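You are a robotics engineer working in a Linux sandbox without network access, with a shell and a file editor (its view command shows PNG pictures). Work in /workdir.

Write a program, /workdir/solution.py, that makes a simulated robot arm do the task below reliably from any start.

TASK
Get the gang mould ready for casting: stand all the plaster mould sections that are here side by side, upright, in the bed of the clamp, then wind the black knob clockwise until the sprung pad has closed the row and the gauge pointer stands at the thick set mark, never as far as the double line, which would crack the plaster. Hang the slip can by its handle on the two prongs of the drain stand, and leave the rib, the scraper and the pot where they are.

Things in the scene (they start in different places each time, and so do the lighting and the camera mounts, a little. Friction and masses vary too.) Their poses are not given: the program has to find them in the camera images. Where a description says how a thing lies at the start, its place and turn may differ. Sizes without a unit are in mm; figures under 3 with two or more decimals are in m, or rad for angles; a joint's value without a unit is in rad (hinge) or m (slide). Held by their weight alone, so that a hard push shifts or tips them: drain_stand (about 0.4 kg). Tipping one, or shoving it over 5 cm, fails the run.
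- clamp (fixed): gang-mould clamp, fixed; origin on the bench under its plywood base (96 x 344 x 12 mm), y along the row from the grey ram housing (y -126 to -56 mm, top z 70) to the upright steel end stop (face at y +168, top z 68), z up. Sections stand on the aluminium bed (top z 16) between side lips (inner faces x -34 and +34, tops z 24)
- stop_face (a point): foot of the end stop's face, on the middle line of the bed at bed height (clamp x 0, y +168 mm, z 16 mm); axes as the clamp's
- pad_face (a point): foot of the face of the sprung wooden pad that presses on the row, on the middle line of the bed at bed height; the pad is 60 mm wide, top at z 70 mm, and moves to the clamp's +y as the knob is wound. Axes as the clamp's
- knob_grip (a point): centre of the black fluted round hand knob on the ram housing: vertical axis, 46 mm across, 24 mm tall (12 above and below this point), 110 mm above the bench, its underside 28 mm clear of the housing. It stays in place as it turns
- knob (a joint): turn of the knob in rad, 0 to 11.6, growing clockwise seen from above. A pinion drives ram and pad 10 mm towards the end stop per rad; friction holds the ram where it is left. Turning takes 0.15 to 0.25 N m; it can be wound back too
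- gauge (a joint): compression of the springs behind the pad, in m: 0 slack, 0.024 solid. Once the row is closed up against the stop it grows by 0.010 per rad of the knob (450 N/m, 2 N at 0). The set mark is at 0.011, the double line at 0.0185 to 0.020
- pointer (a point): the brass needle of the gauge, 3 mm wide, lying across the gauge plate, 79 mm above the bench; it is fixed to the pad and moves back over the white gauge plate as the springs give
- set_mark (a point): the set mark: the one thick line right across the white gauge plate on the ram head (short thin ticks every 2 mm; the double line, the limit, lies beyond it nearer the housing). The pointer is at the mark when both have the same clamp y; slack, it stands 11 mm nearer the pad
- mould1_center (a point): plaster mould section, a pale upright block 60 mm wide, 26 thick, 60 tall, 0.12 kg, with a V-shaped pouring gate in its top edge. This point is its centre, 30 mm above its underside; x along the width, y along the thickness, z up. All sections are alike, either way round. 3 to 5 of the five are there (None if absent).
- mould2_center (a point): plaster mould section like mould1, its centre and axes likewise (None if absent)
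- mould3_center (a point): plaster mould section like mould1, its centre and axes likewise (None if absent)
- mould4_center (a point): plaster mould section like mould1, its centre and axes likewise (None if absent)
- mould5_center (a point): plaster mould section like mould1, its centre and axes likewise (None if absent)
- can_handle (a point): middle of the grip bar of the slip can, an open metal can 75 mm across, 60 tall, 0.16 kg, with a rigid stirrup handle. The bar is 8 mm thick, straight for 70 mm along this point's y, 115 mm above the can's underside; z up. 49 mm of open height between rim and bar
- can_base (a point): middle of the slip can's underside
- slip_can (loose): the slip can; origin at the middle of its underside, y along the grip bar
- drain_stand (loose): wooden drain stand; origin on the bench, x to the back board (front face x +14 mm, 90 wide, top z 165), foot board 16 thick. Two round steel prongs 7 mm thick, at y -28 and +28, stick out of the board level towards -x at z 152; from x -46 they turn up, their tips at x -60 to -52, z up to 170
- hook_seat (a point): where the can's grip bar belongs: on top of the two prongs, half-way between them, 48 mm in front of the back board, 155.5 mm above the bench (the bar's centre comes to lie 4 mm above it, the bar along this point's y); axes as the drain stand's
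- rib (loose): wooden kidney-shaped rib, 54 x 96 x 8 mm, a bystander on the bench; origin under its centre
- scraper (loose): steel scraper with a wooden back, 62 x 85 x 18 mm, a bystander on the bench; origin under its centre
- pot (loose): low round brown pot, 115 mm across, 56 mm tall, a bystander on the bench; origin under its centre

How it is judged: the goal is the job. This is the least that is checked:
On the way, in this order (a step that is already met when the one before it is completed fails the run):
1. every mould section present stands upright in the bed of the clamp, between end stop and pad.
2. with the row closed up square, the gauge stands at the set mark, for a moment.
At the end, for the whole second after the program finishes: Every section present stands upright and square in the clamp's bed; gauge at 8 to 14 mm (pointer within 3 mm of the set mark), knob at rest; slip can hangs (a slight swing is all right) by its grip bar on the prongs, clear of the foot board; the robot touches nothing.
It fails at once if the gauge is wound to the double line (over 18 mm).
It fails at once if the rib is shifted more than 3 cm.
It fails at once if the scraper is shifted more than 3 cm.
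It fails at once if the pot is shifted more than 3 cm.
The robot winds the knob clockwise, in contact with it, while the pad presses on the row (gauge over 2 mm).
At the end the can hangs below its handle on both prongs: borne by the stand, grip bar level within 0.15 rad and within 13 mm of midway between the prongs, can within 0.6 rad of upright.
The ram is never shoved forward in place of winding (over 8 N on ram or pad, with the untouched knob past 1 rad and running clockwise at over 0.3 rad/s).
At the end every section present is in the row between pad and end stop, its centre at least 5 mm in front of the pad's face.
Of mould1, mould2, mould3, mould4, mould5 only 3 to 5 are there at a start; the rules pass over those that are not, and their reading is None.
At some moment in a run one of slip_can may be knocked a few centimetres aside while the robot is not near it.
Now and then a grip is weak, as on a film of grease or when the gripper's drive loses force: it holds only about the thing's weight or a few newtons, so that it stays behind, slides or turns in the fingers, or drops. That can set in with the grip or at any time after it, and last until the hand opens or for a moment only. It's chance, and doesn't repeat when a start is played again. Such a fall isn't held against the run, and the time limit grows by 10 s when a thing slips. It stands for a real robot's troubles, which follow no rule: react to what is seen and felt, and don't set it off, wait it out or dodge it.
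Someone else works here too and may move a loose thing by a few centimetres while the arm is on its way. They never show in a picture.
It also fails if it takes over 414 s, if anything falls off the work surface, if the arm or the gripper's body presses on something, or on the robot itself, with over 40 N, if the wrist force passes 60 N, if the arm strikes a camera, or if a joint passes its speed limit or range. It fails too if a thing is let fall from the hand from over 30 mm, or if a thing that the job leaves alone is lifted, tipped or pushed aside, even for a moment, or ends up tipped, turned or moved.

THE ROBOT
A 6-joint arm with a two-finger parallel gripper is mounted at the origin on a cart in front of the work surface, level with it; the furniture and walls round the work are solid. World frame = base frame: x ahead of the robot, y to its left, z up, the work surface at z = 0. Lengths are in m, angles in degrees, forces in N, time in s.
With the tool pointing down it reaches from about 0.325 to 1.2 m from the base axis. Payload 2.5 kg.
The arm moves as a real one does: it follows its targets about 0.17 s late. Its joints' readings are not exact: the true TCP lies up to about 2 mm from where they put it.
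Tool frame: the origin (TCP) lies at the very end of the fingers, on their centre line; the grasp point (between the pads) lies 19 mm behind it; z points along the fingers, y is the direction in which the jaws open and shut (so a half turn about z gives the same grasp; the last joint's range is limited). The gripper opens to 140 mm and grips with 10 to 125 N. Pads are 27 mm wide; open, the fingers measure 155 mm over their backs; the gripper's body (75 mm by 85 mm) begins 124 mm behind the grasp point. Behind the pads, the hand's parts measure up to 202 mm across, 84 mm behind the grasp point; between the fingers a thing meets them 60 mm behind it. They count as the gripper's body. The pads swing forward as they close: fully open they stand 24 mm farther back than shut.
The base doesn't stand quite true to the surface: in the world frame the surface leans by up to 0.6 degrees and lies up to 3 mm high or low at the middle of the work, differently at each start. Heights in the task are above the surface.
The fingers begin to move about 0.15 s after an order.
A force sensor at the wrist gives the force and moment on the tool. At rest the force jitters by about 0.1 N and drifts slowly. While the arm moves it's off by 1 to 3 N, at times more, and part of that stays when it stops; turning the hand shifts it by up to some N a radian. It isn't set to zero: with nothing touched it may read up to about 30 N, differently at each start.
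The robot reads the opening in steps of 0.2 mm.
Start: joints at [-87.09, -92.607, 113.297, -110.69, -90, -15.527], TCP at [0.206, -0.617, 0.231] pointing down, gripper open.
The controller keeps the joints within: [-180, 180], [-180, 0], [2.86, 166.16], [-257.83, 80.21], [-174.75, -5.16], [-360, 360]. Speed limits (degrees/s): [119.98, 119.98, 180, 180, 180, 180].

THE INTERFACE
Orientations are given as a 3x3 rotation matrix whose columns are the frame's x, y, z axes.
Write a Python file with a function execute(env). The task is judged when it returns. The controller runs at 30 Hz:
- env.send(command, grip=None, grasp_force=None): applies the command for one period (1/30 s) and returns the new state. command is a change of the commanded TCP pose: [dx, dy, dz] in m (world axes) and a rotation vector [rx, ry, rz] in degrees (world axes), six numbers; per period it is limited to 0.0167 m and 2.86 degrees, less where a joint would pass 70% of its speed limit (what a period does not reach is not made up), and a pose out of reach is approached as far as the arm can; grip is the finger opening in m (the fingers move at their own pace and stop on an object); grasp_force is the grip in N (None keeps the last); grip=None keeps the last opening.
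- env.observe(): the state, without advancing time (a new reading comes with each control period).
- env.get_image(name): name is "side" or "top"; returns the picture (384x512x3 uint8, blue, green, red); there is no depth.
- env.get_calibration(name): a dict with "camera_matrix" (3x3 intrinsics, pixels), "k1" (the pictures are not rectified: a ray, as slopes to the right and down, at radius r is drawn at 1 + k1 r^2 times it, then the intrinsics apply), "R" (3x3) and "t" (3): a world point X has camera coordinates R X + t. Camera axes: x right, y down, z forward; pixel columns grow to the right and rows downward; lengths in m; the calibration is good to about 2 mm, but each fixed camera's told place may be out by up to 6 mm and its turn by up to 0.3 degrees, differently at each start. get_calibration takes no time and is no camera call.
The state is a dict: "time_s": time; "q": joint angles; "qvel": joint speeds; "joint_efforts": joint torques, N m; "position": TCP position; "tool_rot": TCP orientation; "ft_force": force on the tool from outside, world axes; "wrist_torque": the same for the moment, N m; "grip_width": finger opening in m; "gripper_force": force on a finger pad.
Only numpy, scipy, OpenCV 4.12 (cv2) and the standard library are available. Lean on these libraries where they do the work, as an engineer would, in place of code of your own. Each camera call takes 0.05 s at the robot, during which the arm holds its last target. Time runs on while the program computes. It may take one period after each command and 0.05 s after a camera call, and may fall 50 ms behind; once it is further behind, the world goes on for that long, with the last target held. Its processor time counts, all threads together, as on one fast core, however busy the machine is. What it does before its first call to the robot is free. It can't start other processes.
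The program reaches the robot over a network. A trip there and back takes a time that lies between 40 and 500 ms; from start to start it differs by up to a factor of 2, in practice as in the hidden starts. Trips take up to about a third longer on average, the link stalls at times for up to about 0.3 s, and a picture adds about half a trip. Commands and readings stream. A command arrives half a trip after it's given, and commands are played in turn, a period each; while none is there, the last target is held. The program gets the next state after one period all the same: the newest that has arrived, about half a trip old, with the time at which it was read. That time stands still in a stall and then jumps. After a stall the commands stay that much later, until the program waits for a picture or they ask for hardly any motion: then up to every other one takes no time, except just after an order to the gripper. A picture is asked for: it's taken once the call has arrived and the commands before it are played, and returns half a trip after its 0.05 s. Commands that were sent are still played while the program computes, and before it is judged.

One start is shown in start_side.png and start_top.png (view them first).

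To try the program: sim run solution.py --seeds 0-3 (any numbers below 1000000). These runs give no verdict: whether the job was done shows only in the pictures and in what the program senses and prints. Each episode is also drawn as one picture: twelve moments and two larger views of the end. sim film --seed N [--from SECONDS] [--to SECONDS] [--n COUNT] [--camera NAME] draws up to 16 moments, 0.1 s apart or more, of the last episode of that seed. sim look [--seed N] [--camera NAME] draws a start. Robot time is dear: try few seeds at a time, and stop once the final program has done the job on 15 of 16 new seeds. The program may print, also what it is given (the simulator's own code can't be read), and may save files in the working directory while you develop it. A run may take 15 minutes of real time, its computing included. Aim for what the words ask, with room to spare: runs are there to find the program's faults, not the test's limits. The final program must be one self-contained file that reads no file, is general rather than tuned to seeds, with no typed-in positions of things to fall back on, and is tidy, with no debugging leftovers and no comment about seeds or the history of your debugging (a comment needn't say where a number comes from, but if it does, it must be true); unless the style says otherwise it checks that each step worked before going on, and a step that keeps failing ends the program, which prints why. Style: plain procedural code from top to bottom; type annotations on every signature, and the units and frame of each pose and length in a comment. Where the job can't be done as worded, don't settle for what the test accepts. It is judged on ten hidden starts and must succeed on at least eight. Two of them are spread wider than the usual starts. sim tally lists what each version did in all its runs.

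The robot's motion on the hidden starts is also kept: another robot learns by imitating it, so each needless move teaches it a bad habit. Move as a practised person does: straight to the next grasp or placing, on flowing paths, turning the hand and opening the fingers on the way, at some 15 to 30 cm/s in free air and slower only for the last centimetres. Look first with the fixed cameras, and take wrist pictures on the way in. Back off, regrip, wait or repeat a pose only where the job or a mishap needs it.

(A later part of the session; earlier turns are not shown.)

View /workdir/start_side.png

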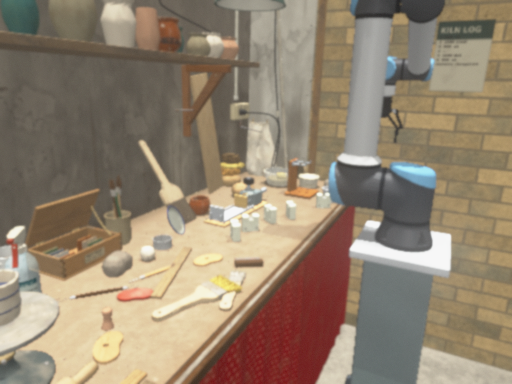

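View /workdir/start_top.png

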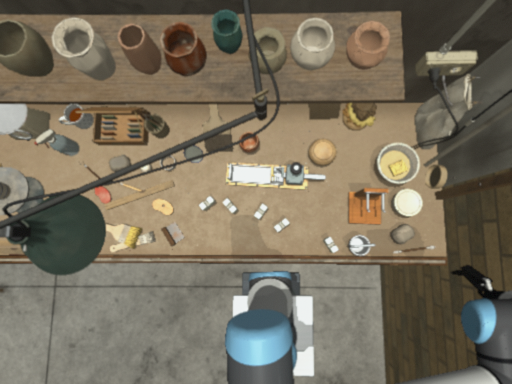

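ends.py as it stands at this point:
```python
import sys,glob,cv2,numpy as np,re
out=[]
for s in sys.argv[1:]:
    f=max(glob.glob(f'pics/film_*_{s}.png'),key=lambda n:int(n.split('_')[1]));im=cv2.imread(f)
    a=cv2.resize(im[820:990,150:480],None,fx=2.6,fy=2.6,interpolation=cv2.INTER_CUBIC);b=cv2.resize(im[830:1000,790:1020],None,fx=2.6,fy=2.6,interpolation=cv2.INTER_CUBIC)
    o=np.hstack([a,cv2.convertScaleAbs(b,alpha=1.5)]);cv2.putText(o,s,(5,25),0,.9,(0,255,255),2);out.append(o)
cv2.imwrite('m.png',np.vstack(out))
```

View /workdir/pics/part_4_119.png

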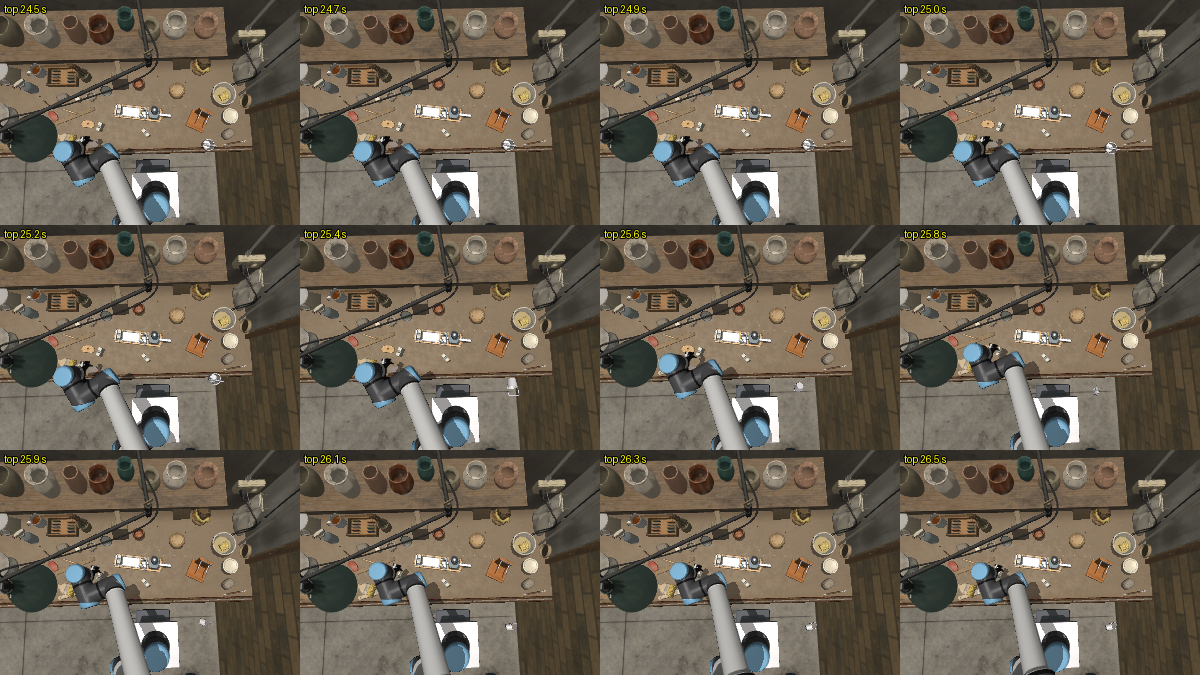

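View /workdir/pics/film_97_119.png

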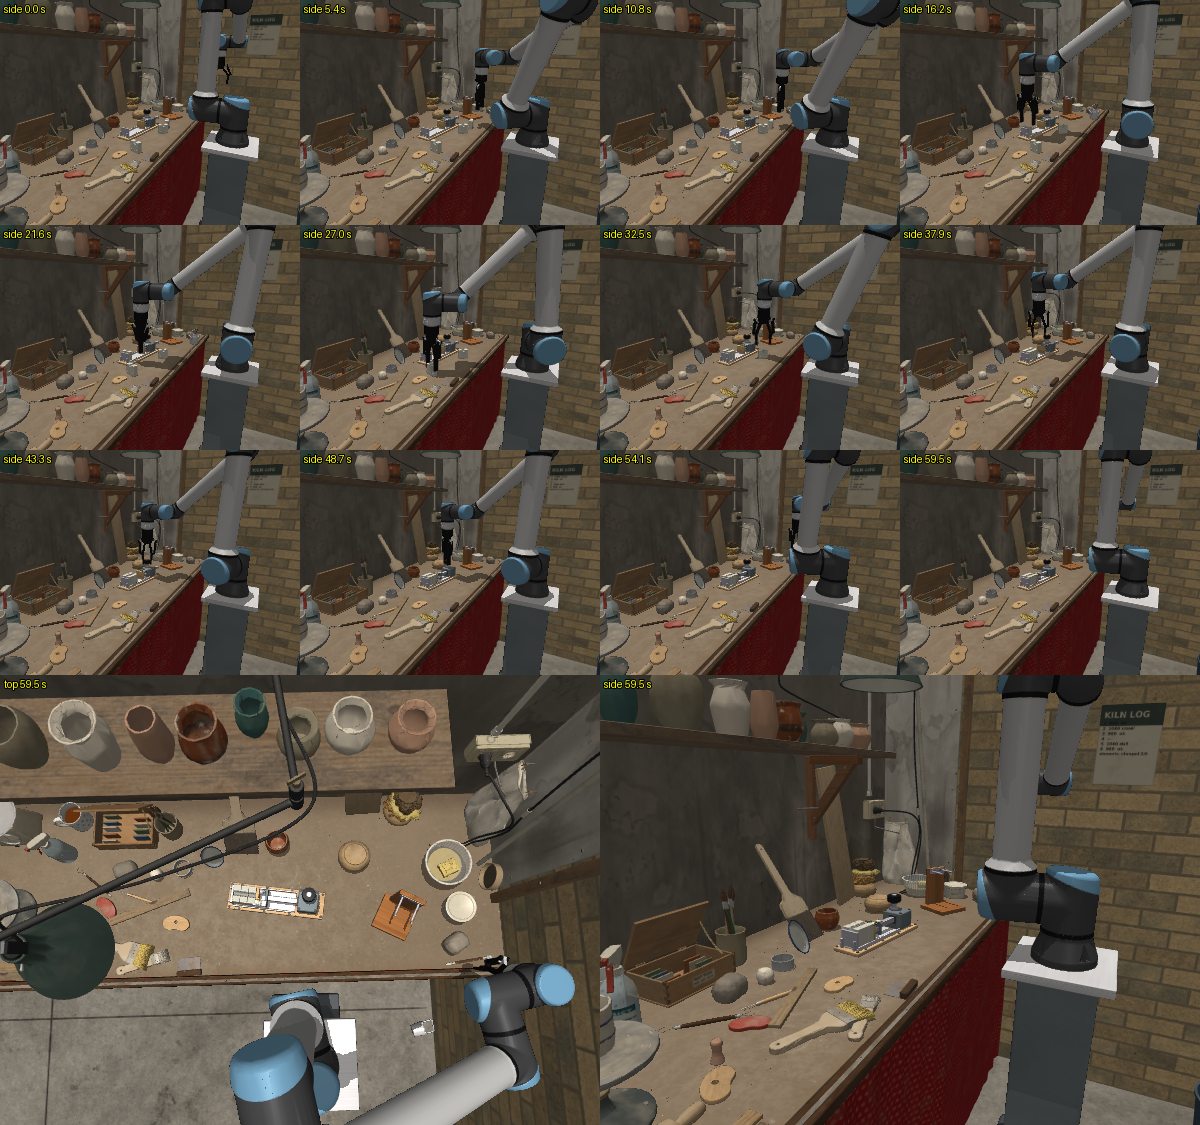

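```bash
cd /workdir && export OMP_NUM_THREADS=1 OPENBLAS_NUM_THREADS=1; sim run solution.py --seeds 120-123 | grep -v drawn; python3 ends.py 120 121 122 123
```

```text
seed 120: ran (62.63 s, 1.5 s of it while the program computed)
  peaks (forces smoothed over 0.04 s; joint_speed as a share of its limit): {'wrist_N': 9.78, 'joint_speed': 0.52}
  printed:
    Done: 5 sections are clamped and the can hangs on the stand.
seed 121: ran (60.5 s, 1.92 s of it while the program computed)
  peaks (forces smoothed over 0.04 s; joint_speed as a share of its limit): {'wrist_N': 36.11, 'joint_speed': 0.56}; upsets: ['mould2 was moved 15 mm at 3.9 s', 'slip_can knocked at 29.5 s']
  printed:
    Done: 4 sections are clamped and the can hangs on the stand.
seed 122: ran (63.1 s, 1.76 s of it while the program computed)
  peaks (forces smoothed over 0.04 s; joint_speed as a share of its limit): {'wrist_N': 9.79, 'joint_speed': 0.55}; upsets: ['mould1 was moved 25 mm at 12.6 s', 'slip_can knocked at 37.8 s']
  printed:
    A section slipped from the fingers.
    Done: 4 sections are clamped and the can hangs on the stand.
seed 123: ran (61.69 s, 1.54 s of it while the program computed)
  peaks (forces smoothed over 0.04 s; joint_speed as a share of its limit): {'wrist_N': 25.26, 'joint_speed': 0.48}; upsets: ['mould1 was moved 18 mm at 9.2 s', 'slip_can knocked at 37.9 s']
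  printed:
    A section slipped from the fingers.
    Done: 4 sections are clamped and the can hangs on the stand.
4 run
```

View /workdir/m.png

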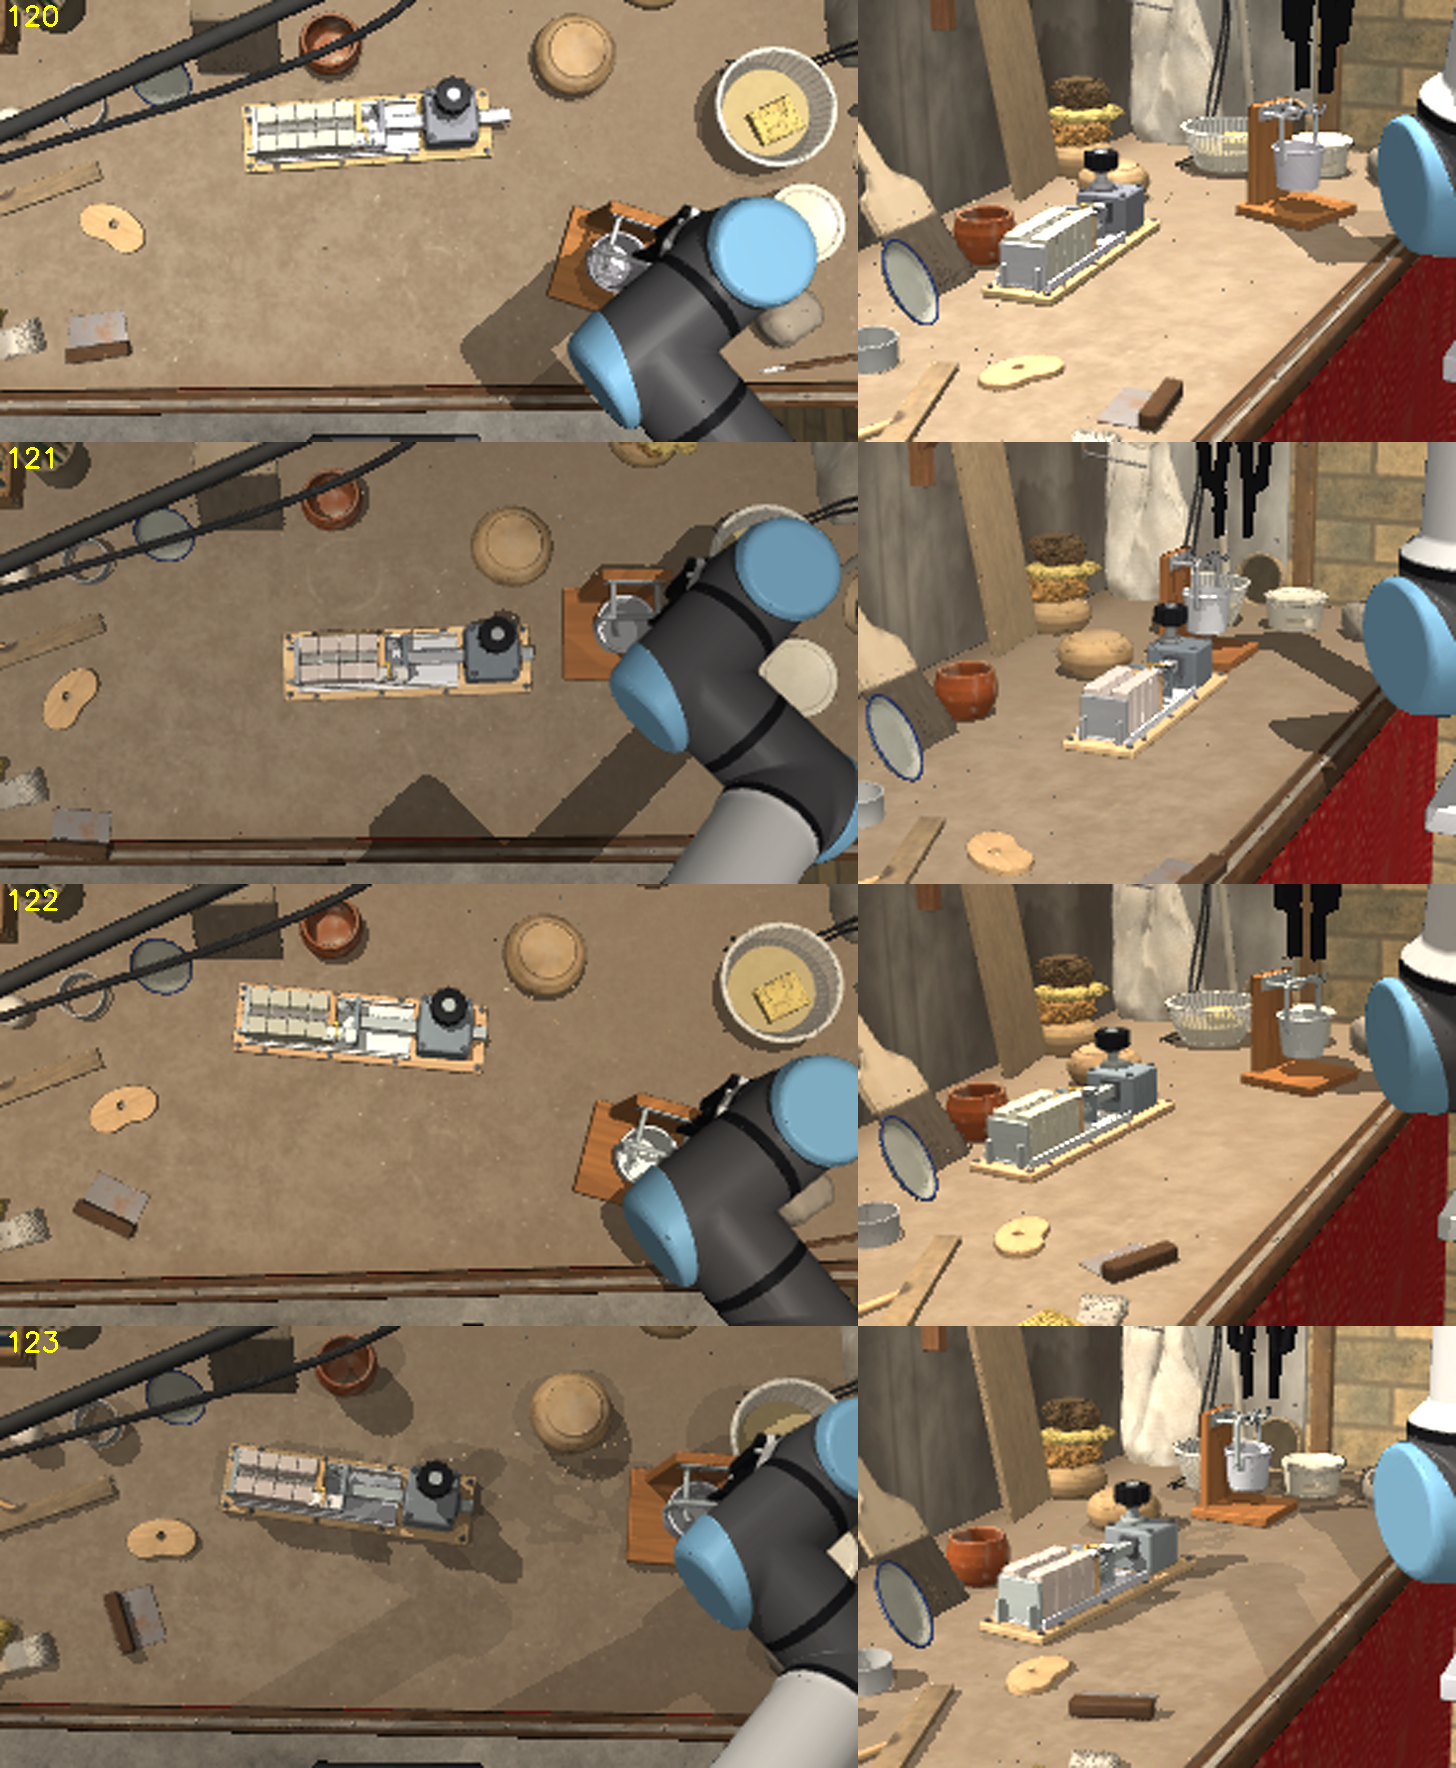

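```bash
cd /workdir && export OMP_NUM_THREADS=1 OPENBLAS_NUM_THREADS=1; sim run solution.py --seeds 124-127 | grep -v drawn; python3 ends.py 124 125 126 127; cat ends.py; sim look --seed 121 --camera top
```

```text
seed 124: ran (67.18 s, 1.57 s of it while the program computed)
  peaks (forces smoothed over 0.04 s; joint_speed as a share of its limit): {'wrist_N': 11.06, 'joint_speed': 0.62}; upsets: ['slip_can knocked at 36.7 s']
  printed:
    A section slipped from the fingers.
    A section slipped from the fingers.
    Done: 3 sections are clamped and the can hangs on the stand.
seed 125: ran (66.85 s, 1.93 s of it while the program computed)
  peaks (forces smoothed over 0.04 s; joint_speed as a share of its limit): {'wrist_N': 32.26, 'joint_speed': 0.61}; upsets: ['mould1 was moved 32 mm at 10.9 s']
  printed:
    A section slipped from the fingers.
    Done: 4 sections are clamped and the can hangs on the stand.
seed 126: ran (60.79 s, 1.5 s of it while the program computed)
  peaks (forces smoothed over 0.04 s; joint_speed as a share of its limit): {'wrist_N': 12.85, 'joint_speed': 0.6}; upsets: ['mould3 was moved 18 mm at 4.1 s', 'slip_can knocked at 9.1 s']
  printed:
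    A section slipped from the fingers.
    A section slipped from the fingers.
    Done: 3 sections are clamped and the can hangs on the stand.
seed 127: ran (54.93 s, 1.52 s of it while the program computed)
  peaks (forces smoothed over 0.04 s; joint_speed as a share of its limit): {'wrist_N': 20.01, 'joint_speed': 0.5}; upsets: ['slip_can knocked at 42.0 s']
  printed:
    Done: 4 sections are clamped and the can hangs on the stand.
4 run
import sys,glob,cv2,numpy as np,re
out=[]
for s in sys.argv[1:]:
    f=max(glob.glob(f'pics/film_*_{s}.png'),key=lambda n:int(n.split('_')[1]));im=cv2.imread(f)
    a=cv2.resize(im[820:990,150:480],None,fx=2.6,fy=2.6,interpolation=cv2.INTER_CUBIC);b=cv2.resize(im[830:1000,790:1020],None,fx=2.6,fy=2.6,interpolation=cv2.INTER_CUBIC)
    o=np.hstack([a,cv2.convertScaleAbs(b,alpha=1.5)]);cv2.putText(o,s,(5,25),0,.9,(0,255,255),2);out.append(o)
cv2.imwrite('m.png',np.vstack(out))
picture: /workdir/pics/look_15.png
```

View /workdir/m.png

```bash
cd /workdir && cat > by.py <<'E'
import subprocess,glob,cv2,numpy as np
out=[]
for s in range(112,128):
    p=subprocess.run(f'sim look --seed {s} --camera top',shell=True,capture_output=True,text=True).stdout.split()[-1]
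    a=cv2.imread(p)
    f=max(glob.glob(f'pics/film_*_{s}.png'),key=lambda n:int(n.split('_')[1]));b=cv2.imread(f)[675:1125,:600]
    a=cv2.resize(a,(600,450),interpolation=cv2.INTER_AREA)
    d=cv2.absdiff(a,b)
    o=np.hstack([x[140:315,130:420] for x in (a,cv2.convertScaleAbs(d,alpha=3))]);cv2.putText(o,str(s),(5,20),0,.6,(0,255,255),2);out.append(o)
out+=[out[0]*0]*2
cv2.imwrite('s.png',np.vstack([np.hstack(out[i:i+3]) for i in range(0,18,3)]))
E
python3 by.py; sim tally
```

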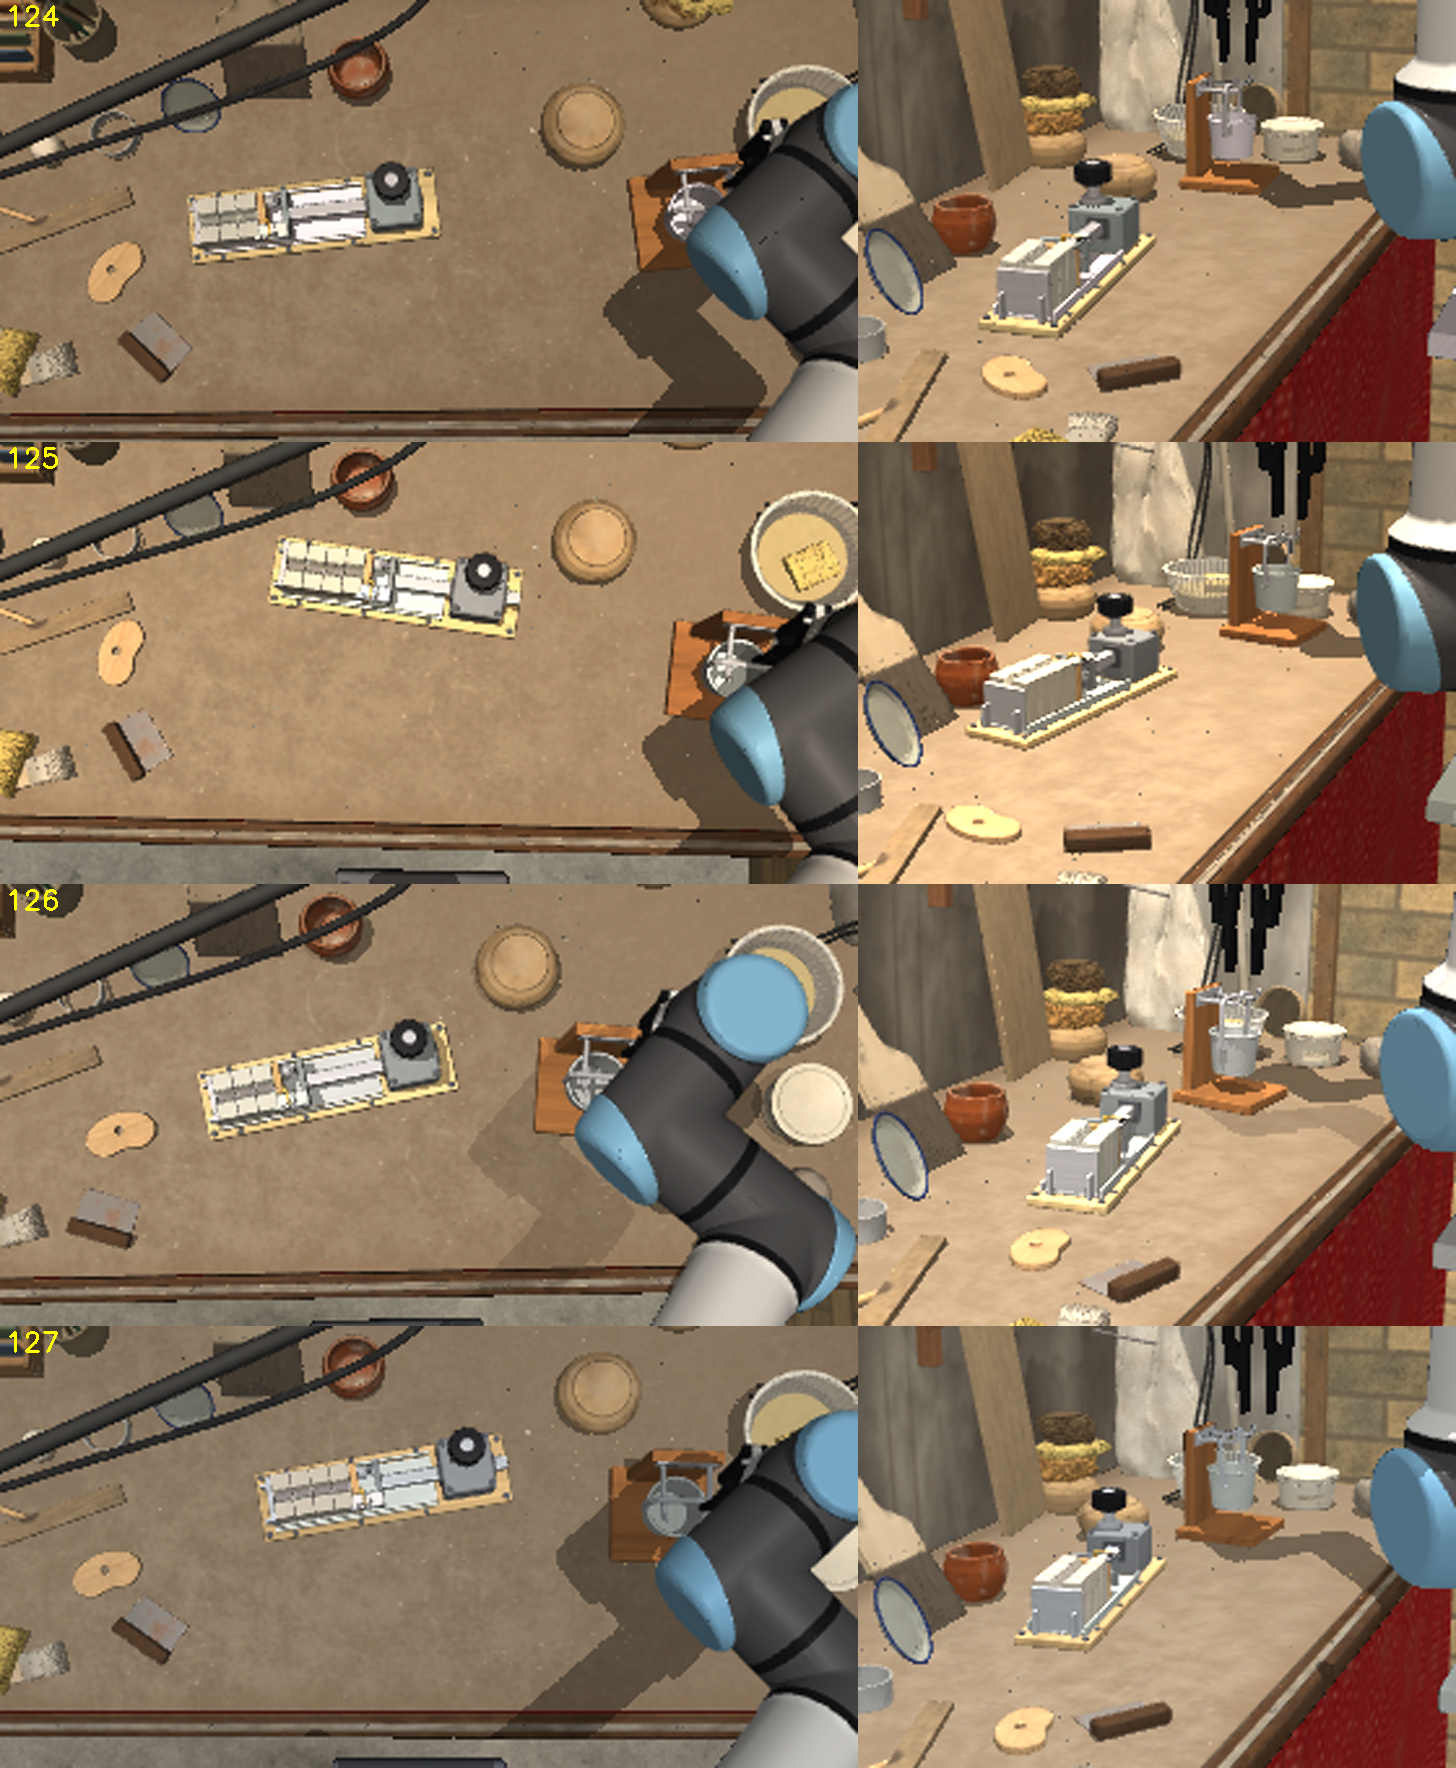

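```text
versions 1-23: 67 runs
version 24, dev.py: 1 runs, on seeds 21; peak wrist force 26 N, highest fall 26 mm, largest shift of a thing to be left alone 0 mm
version 25, dev.py: 1 runs, on seeds 16; peak wrist force 60 N, highest fall 40 mm, largest shift of a thing to be left alone 0 mm
version 26, dev.py: 1 runs, on seeds 16; peak wrist force 18 N, highest fall 40 mm, largest shift of a thing to be left alone 0 mm
version 27, dev.py: 1 runs, on seeds 17; peak wrist force 12 N, highest fall 26 mm, largest shift of a thing to be left alone 0 mm
version 28, dev.py: 1 runs, on seeds 22; peak wrist force 75 N, highest fall 12 mm, largest shift of a thing to be left alone 0 mm
version 29, dev.py: 1 runs, on seeds 23; peak wrist force 23 N, highest fall 13 mm, largest shift of a thing to be left alone 0 mm
version 30, dev.py: 1 runs, on seeds 19; peak wrist force 16 N, highest fall 33 mm, largest shift of a thing to be left alone 0 mm
version 31, solution.py: 12 runs, on seeds 100-111; peak wrist force 37 N, highest fall 1 mm, largest shift of a thing to be left alone 0 mm
version 32, dev.py: 1 runs, on seeds 108; peak wrist force 9 N, highest fall 0 mm, largest shift of a thing to be left alone 0 mm
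version 33, dev.py: 1 runs, on seeds 108; peak wrist force 11 N, highest fall 1 mm, largest shift of a thing to be left alone 0 mm
version 34, dev.py: 1 runs, on seeds 108; peak wrist force 23 N, highest fall 1 mm, largest shift of a thing to be left alone 0 mm
version 35, solution.py as it stands: 16 runs, on seeds 112-127; peak wrist force 36 N, highest fall 695 mm, largest shift of a thing to be left alone 0 mm
```

View /workdir/s.png

```bash
cd /workdir && cat > fl.py <<'E'
import sys,subprocess,cv2,numpy as np
s,t0,t1,cam=sys.argv[1:5]; x0,x1,y0,y1=map(int,sys.argv[5].split(','))
edges=np.linspace(float(t0),float(t1),int(sys.argv[6])+1); tiles=[]
for a,b in zip(edges,edges[1:]):
    b-=(b-a)/16
    p=subprocess.run(f'sim film --seed {s} --from {a:.2f} --to {b:.2f} --n 16 --camera {cam}',shell=True,capture_output=True,text=True).stdout.split()[-1]
    im=cv2.imread(p)
    for i,t in enumerate(np.linspace(a,b,16)):
        c=im[i//4*225:,i%4*300:][y0:y1,x0:x1]; c=cv2.resize(cv2.convertScaleAbs(c,alpha=1.4),None,fx=2.4,fy=2.4,interpolation=cv2.INTER_CUBIC); cv2.putText(c,f'{t:.1f}',(3,14),0,.5,(0,255,255),1); tiles.append(c)
cv2.imwrite(sys.argv[7],np.vstack([np.hstack(tiles[i:i+8]) for i in range(0,len(tiles),8)]))
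E
python3 fl.py 124 3 51 side 105,205,85,165 3 m.png; python3 fl.py 126 3 43 side 105,205,85,165 3 t.png
```

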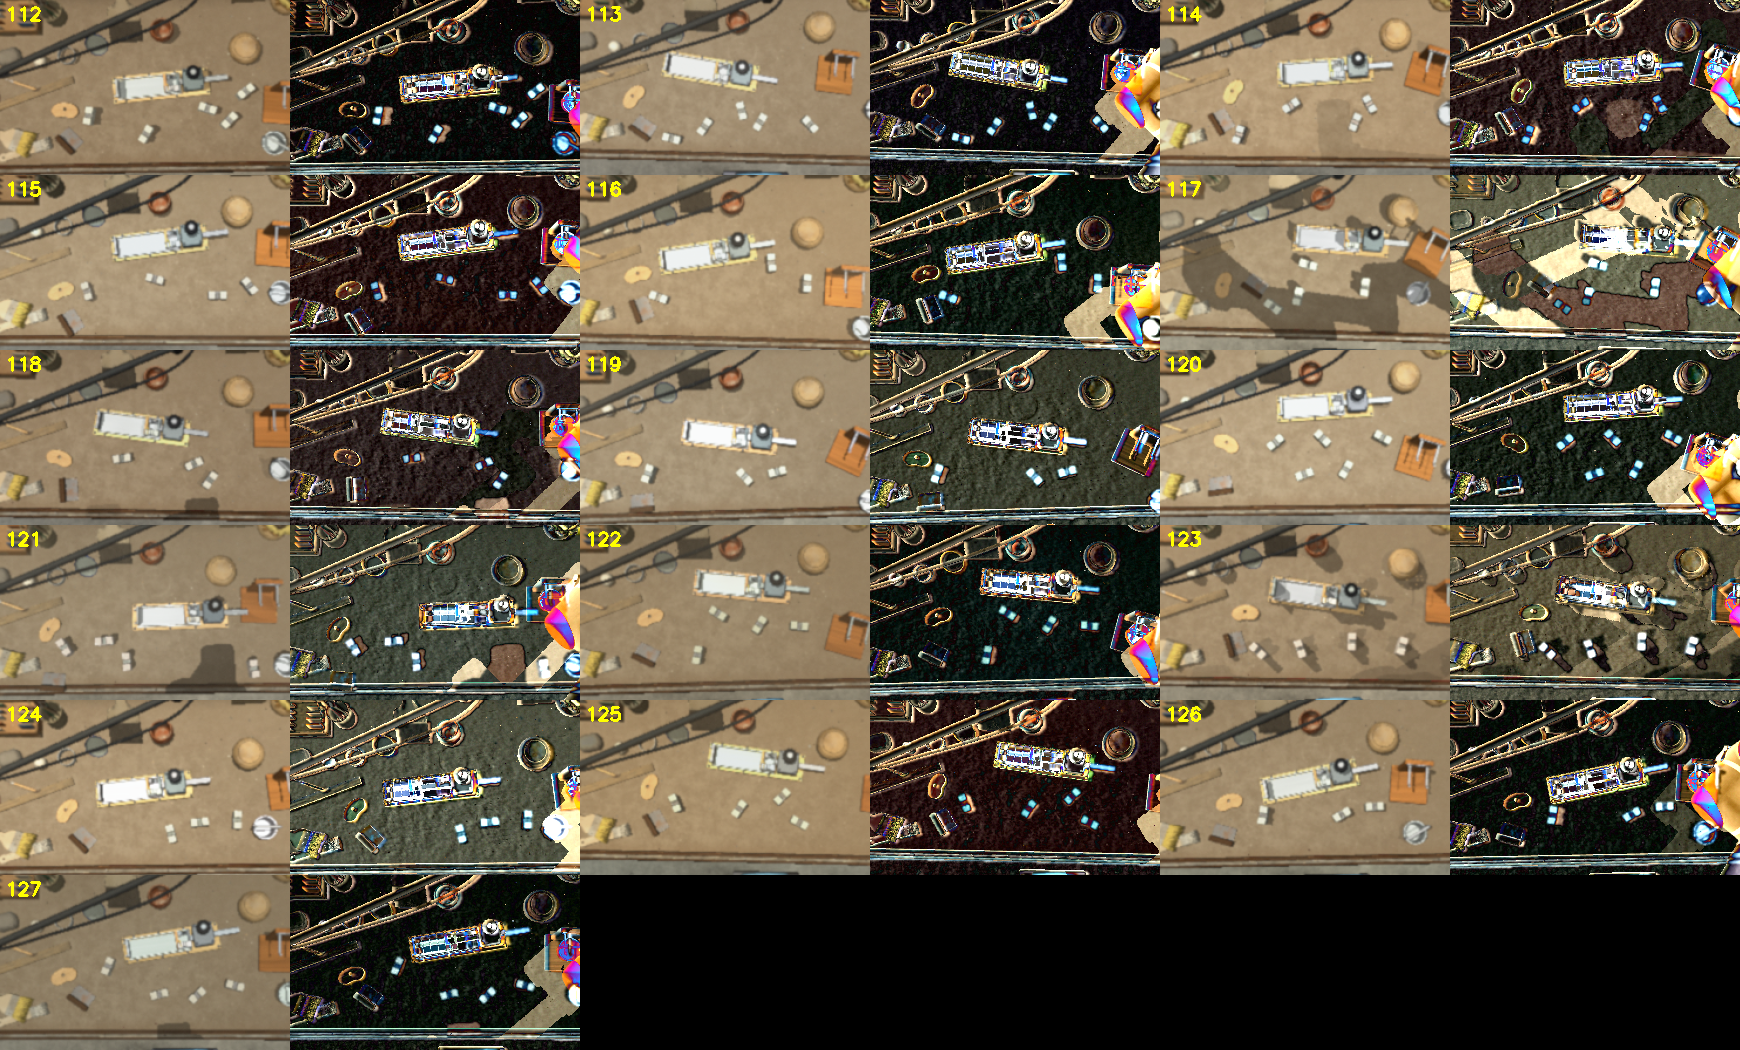

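View /workdir/m.png

View /workdir/t.png

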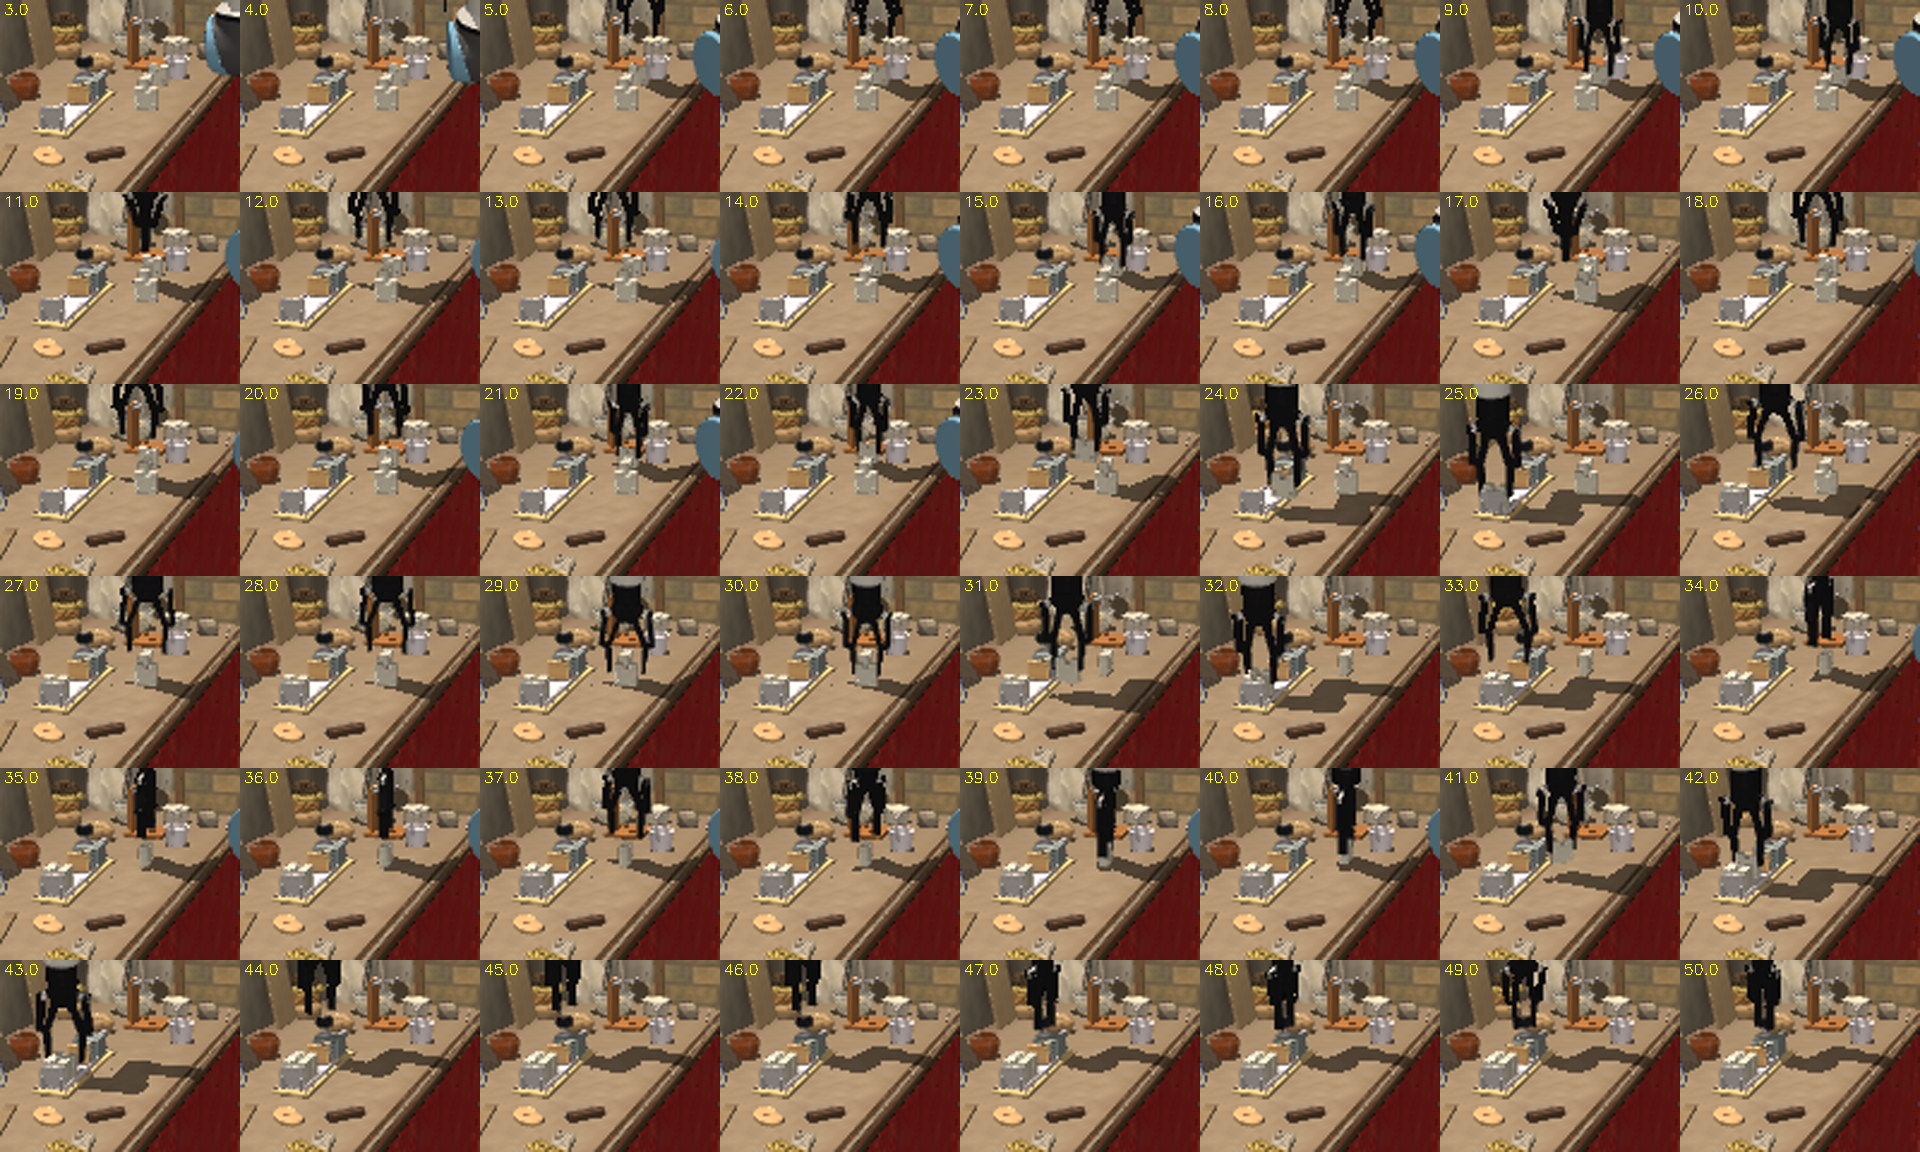

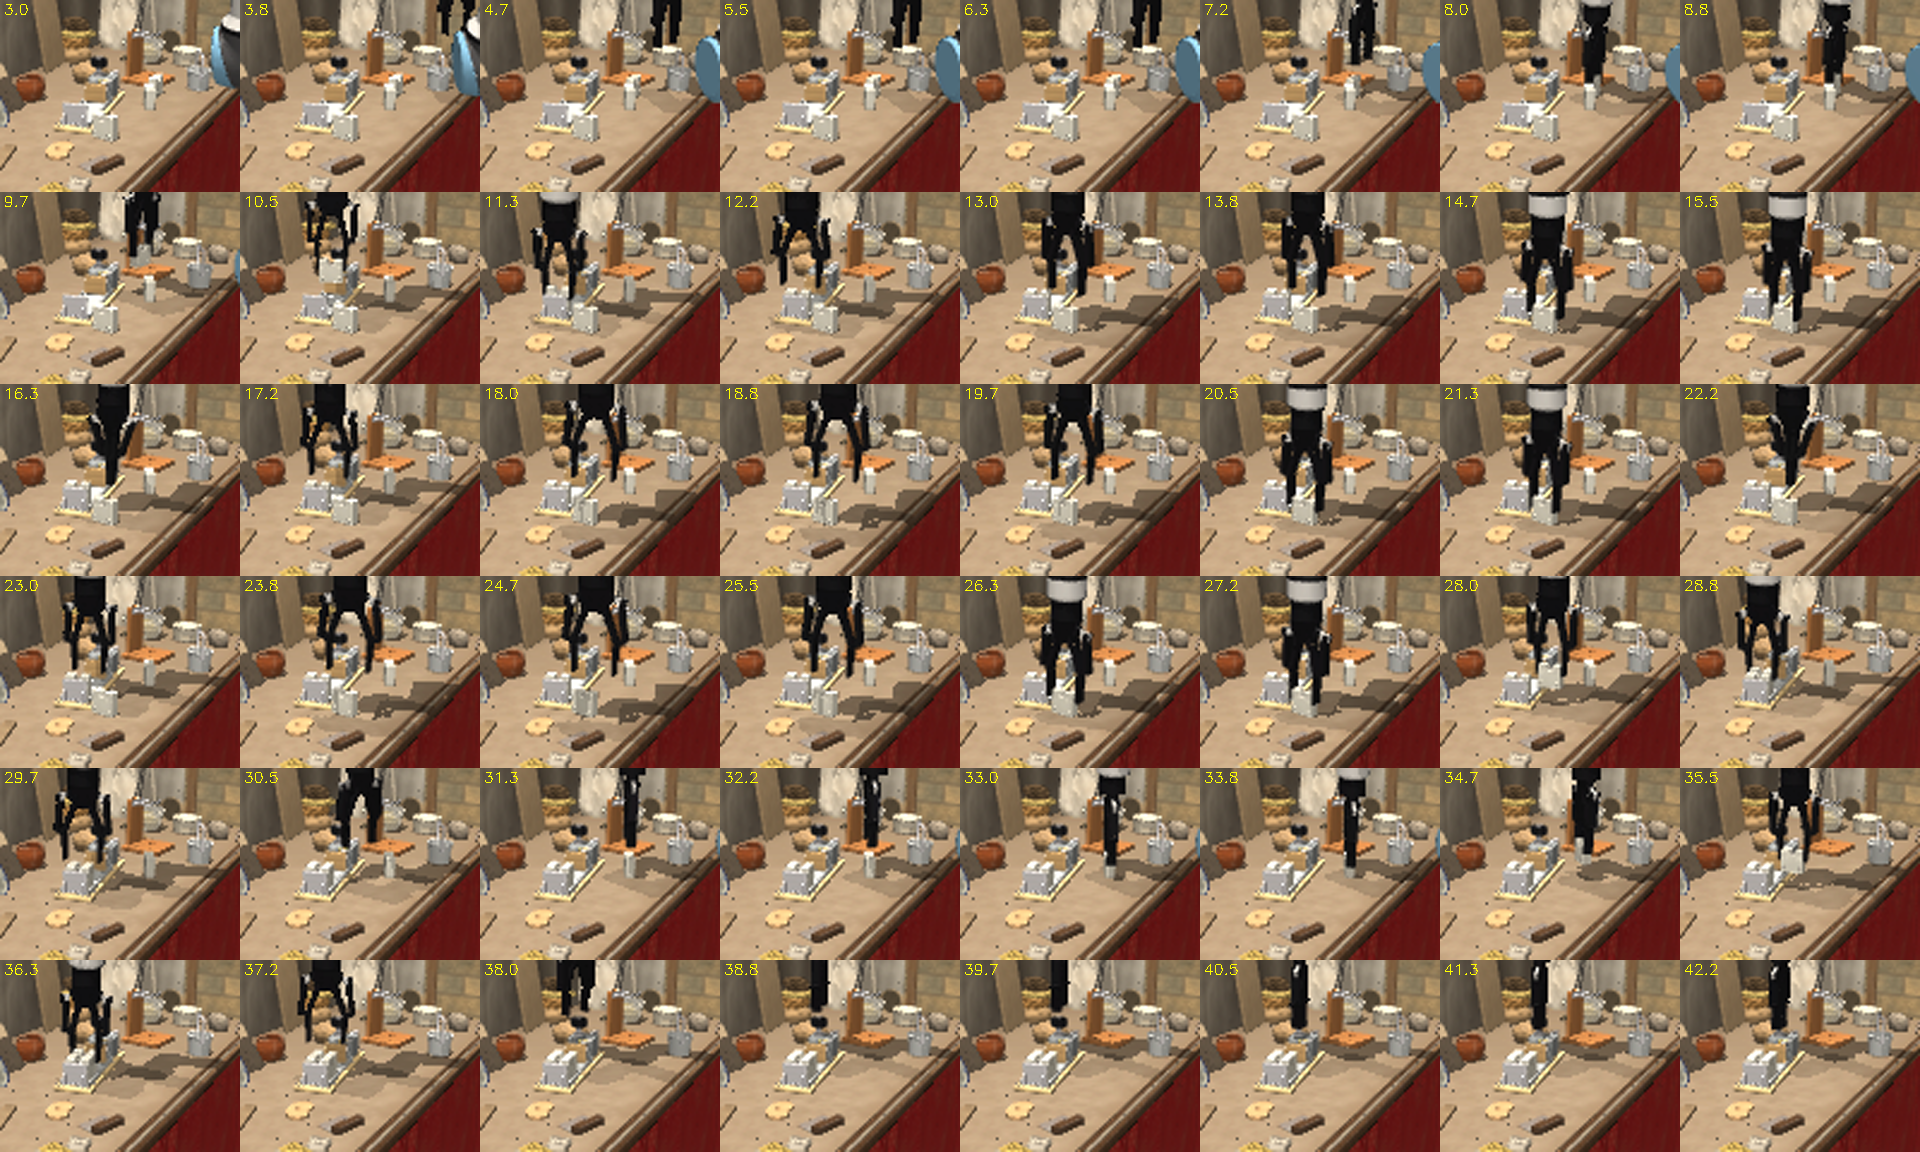

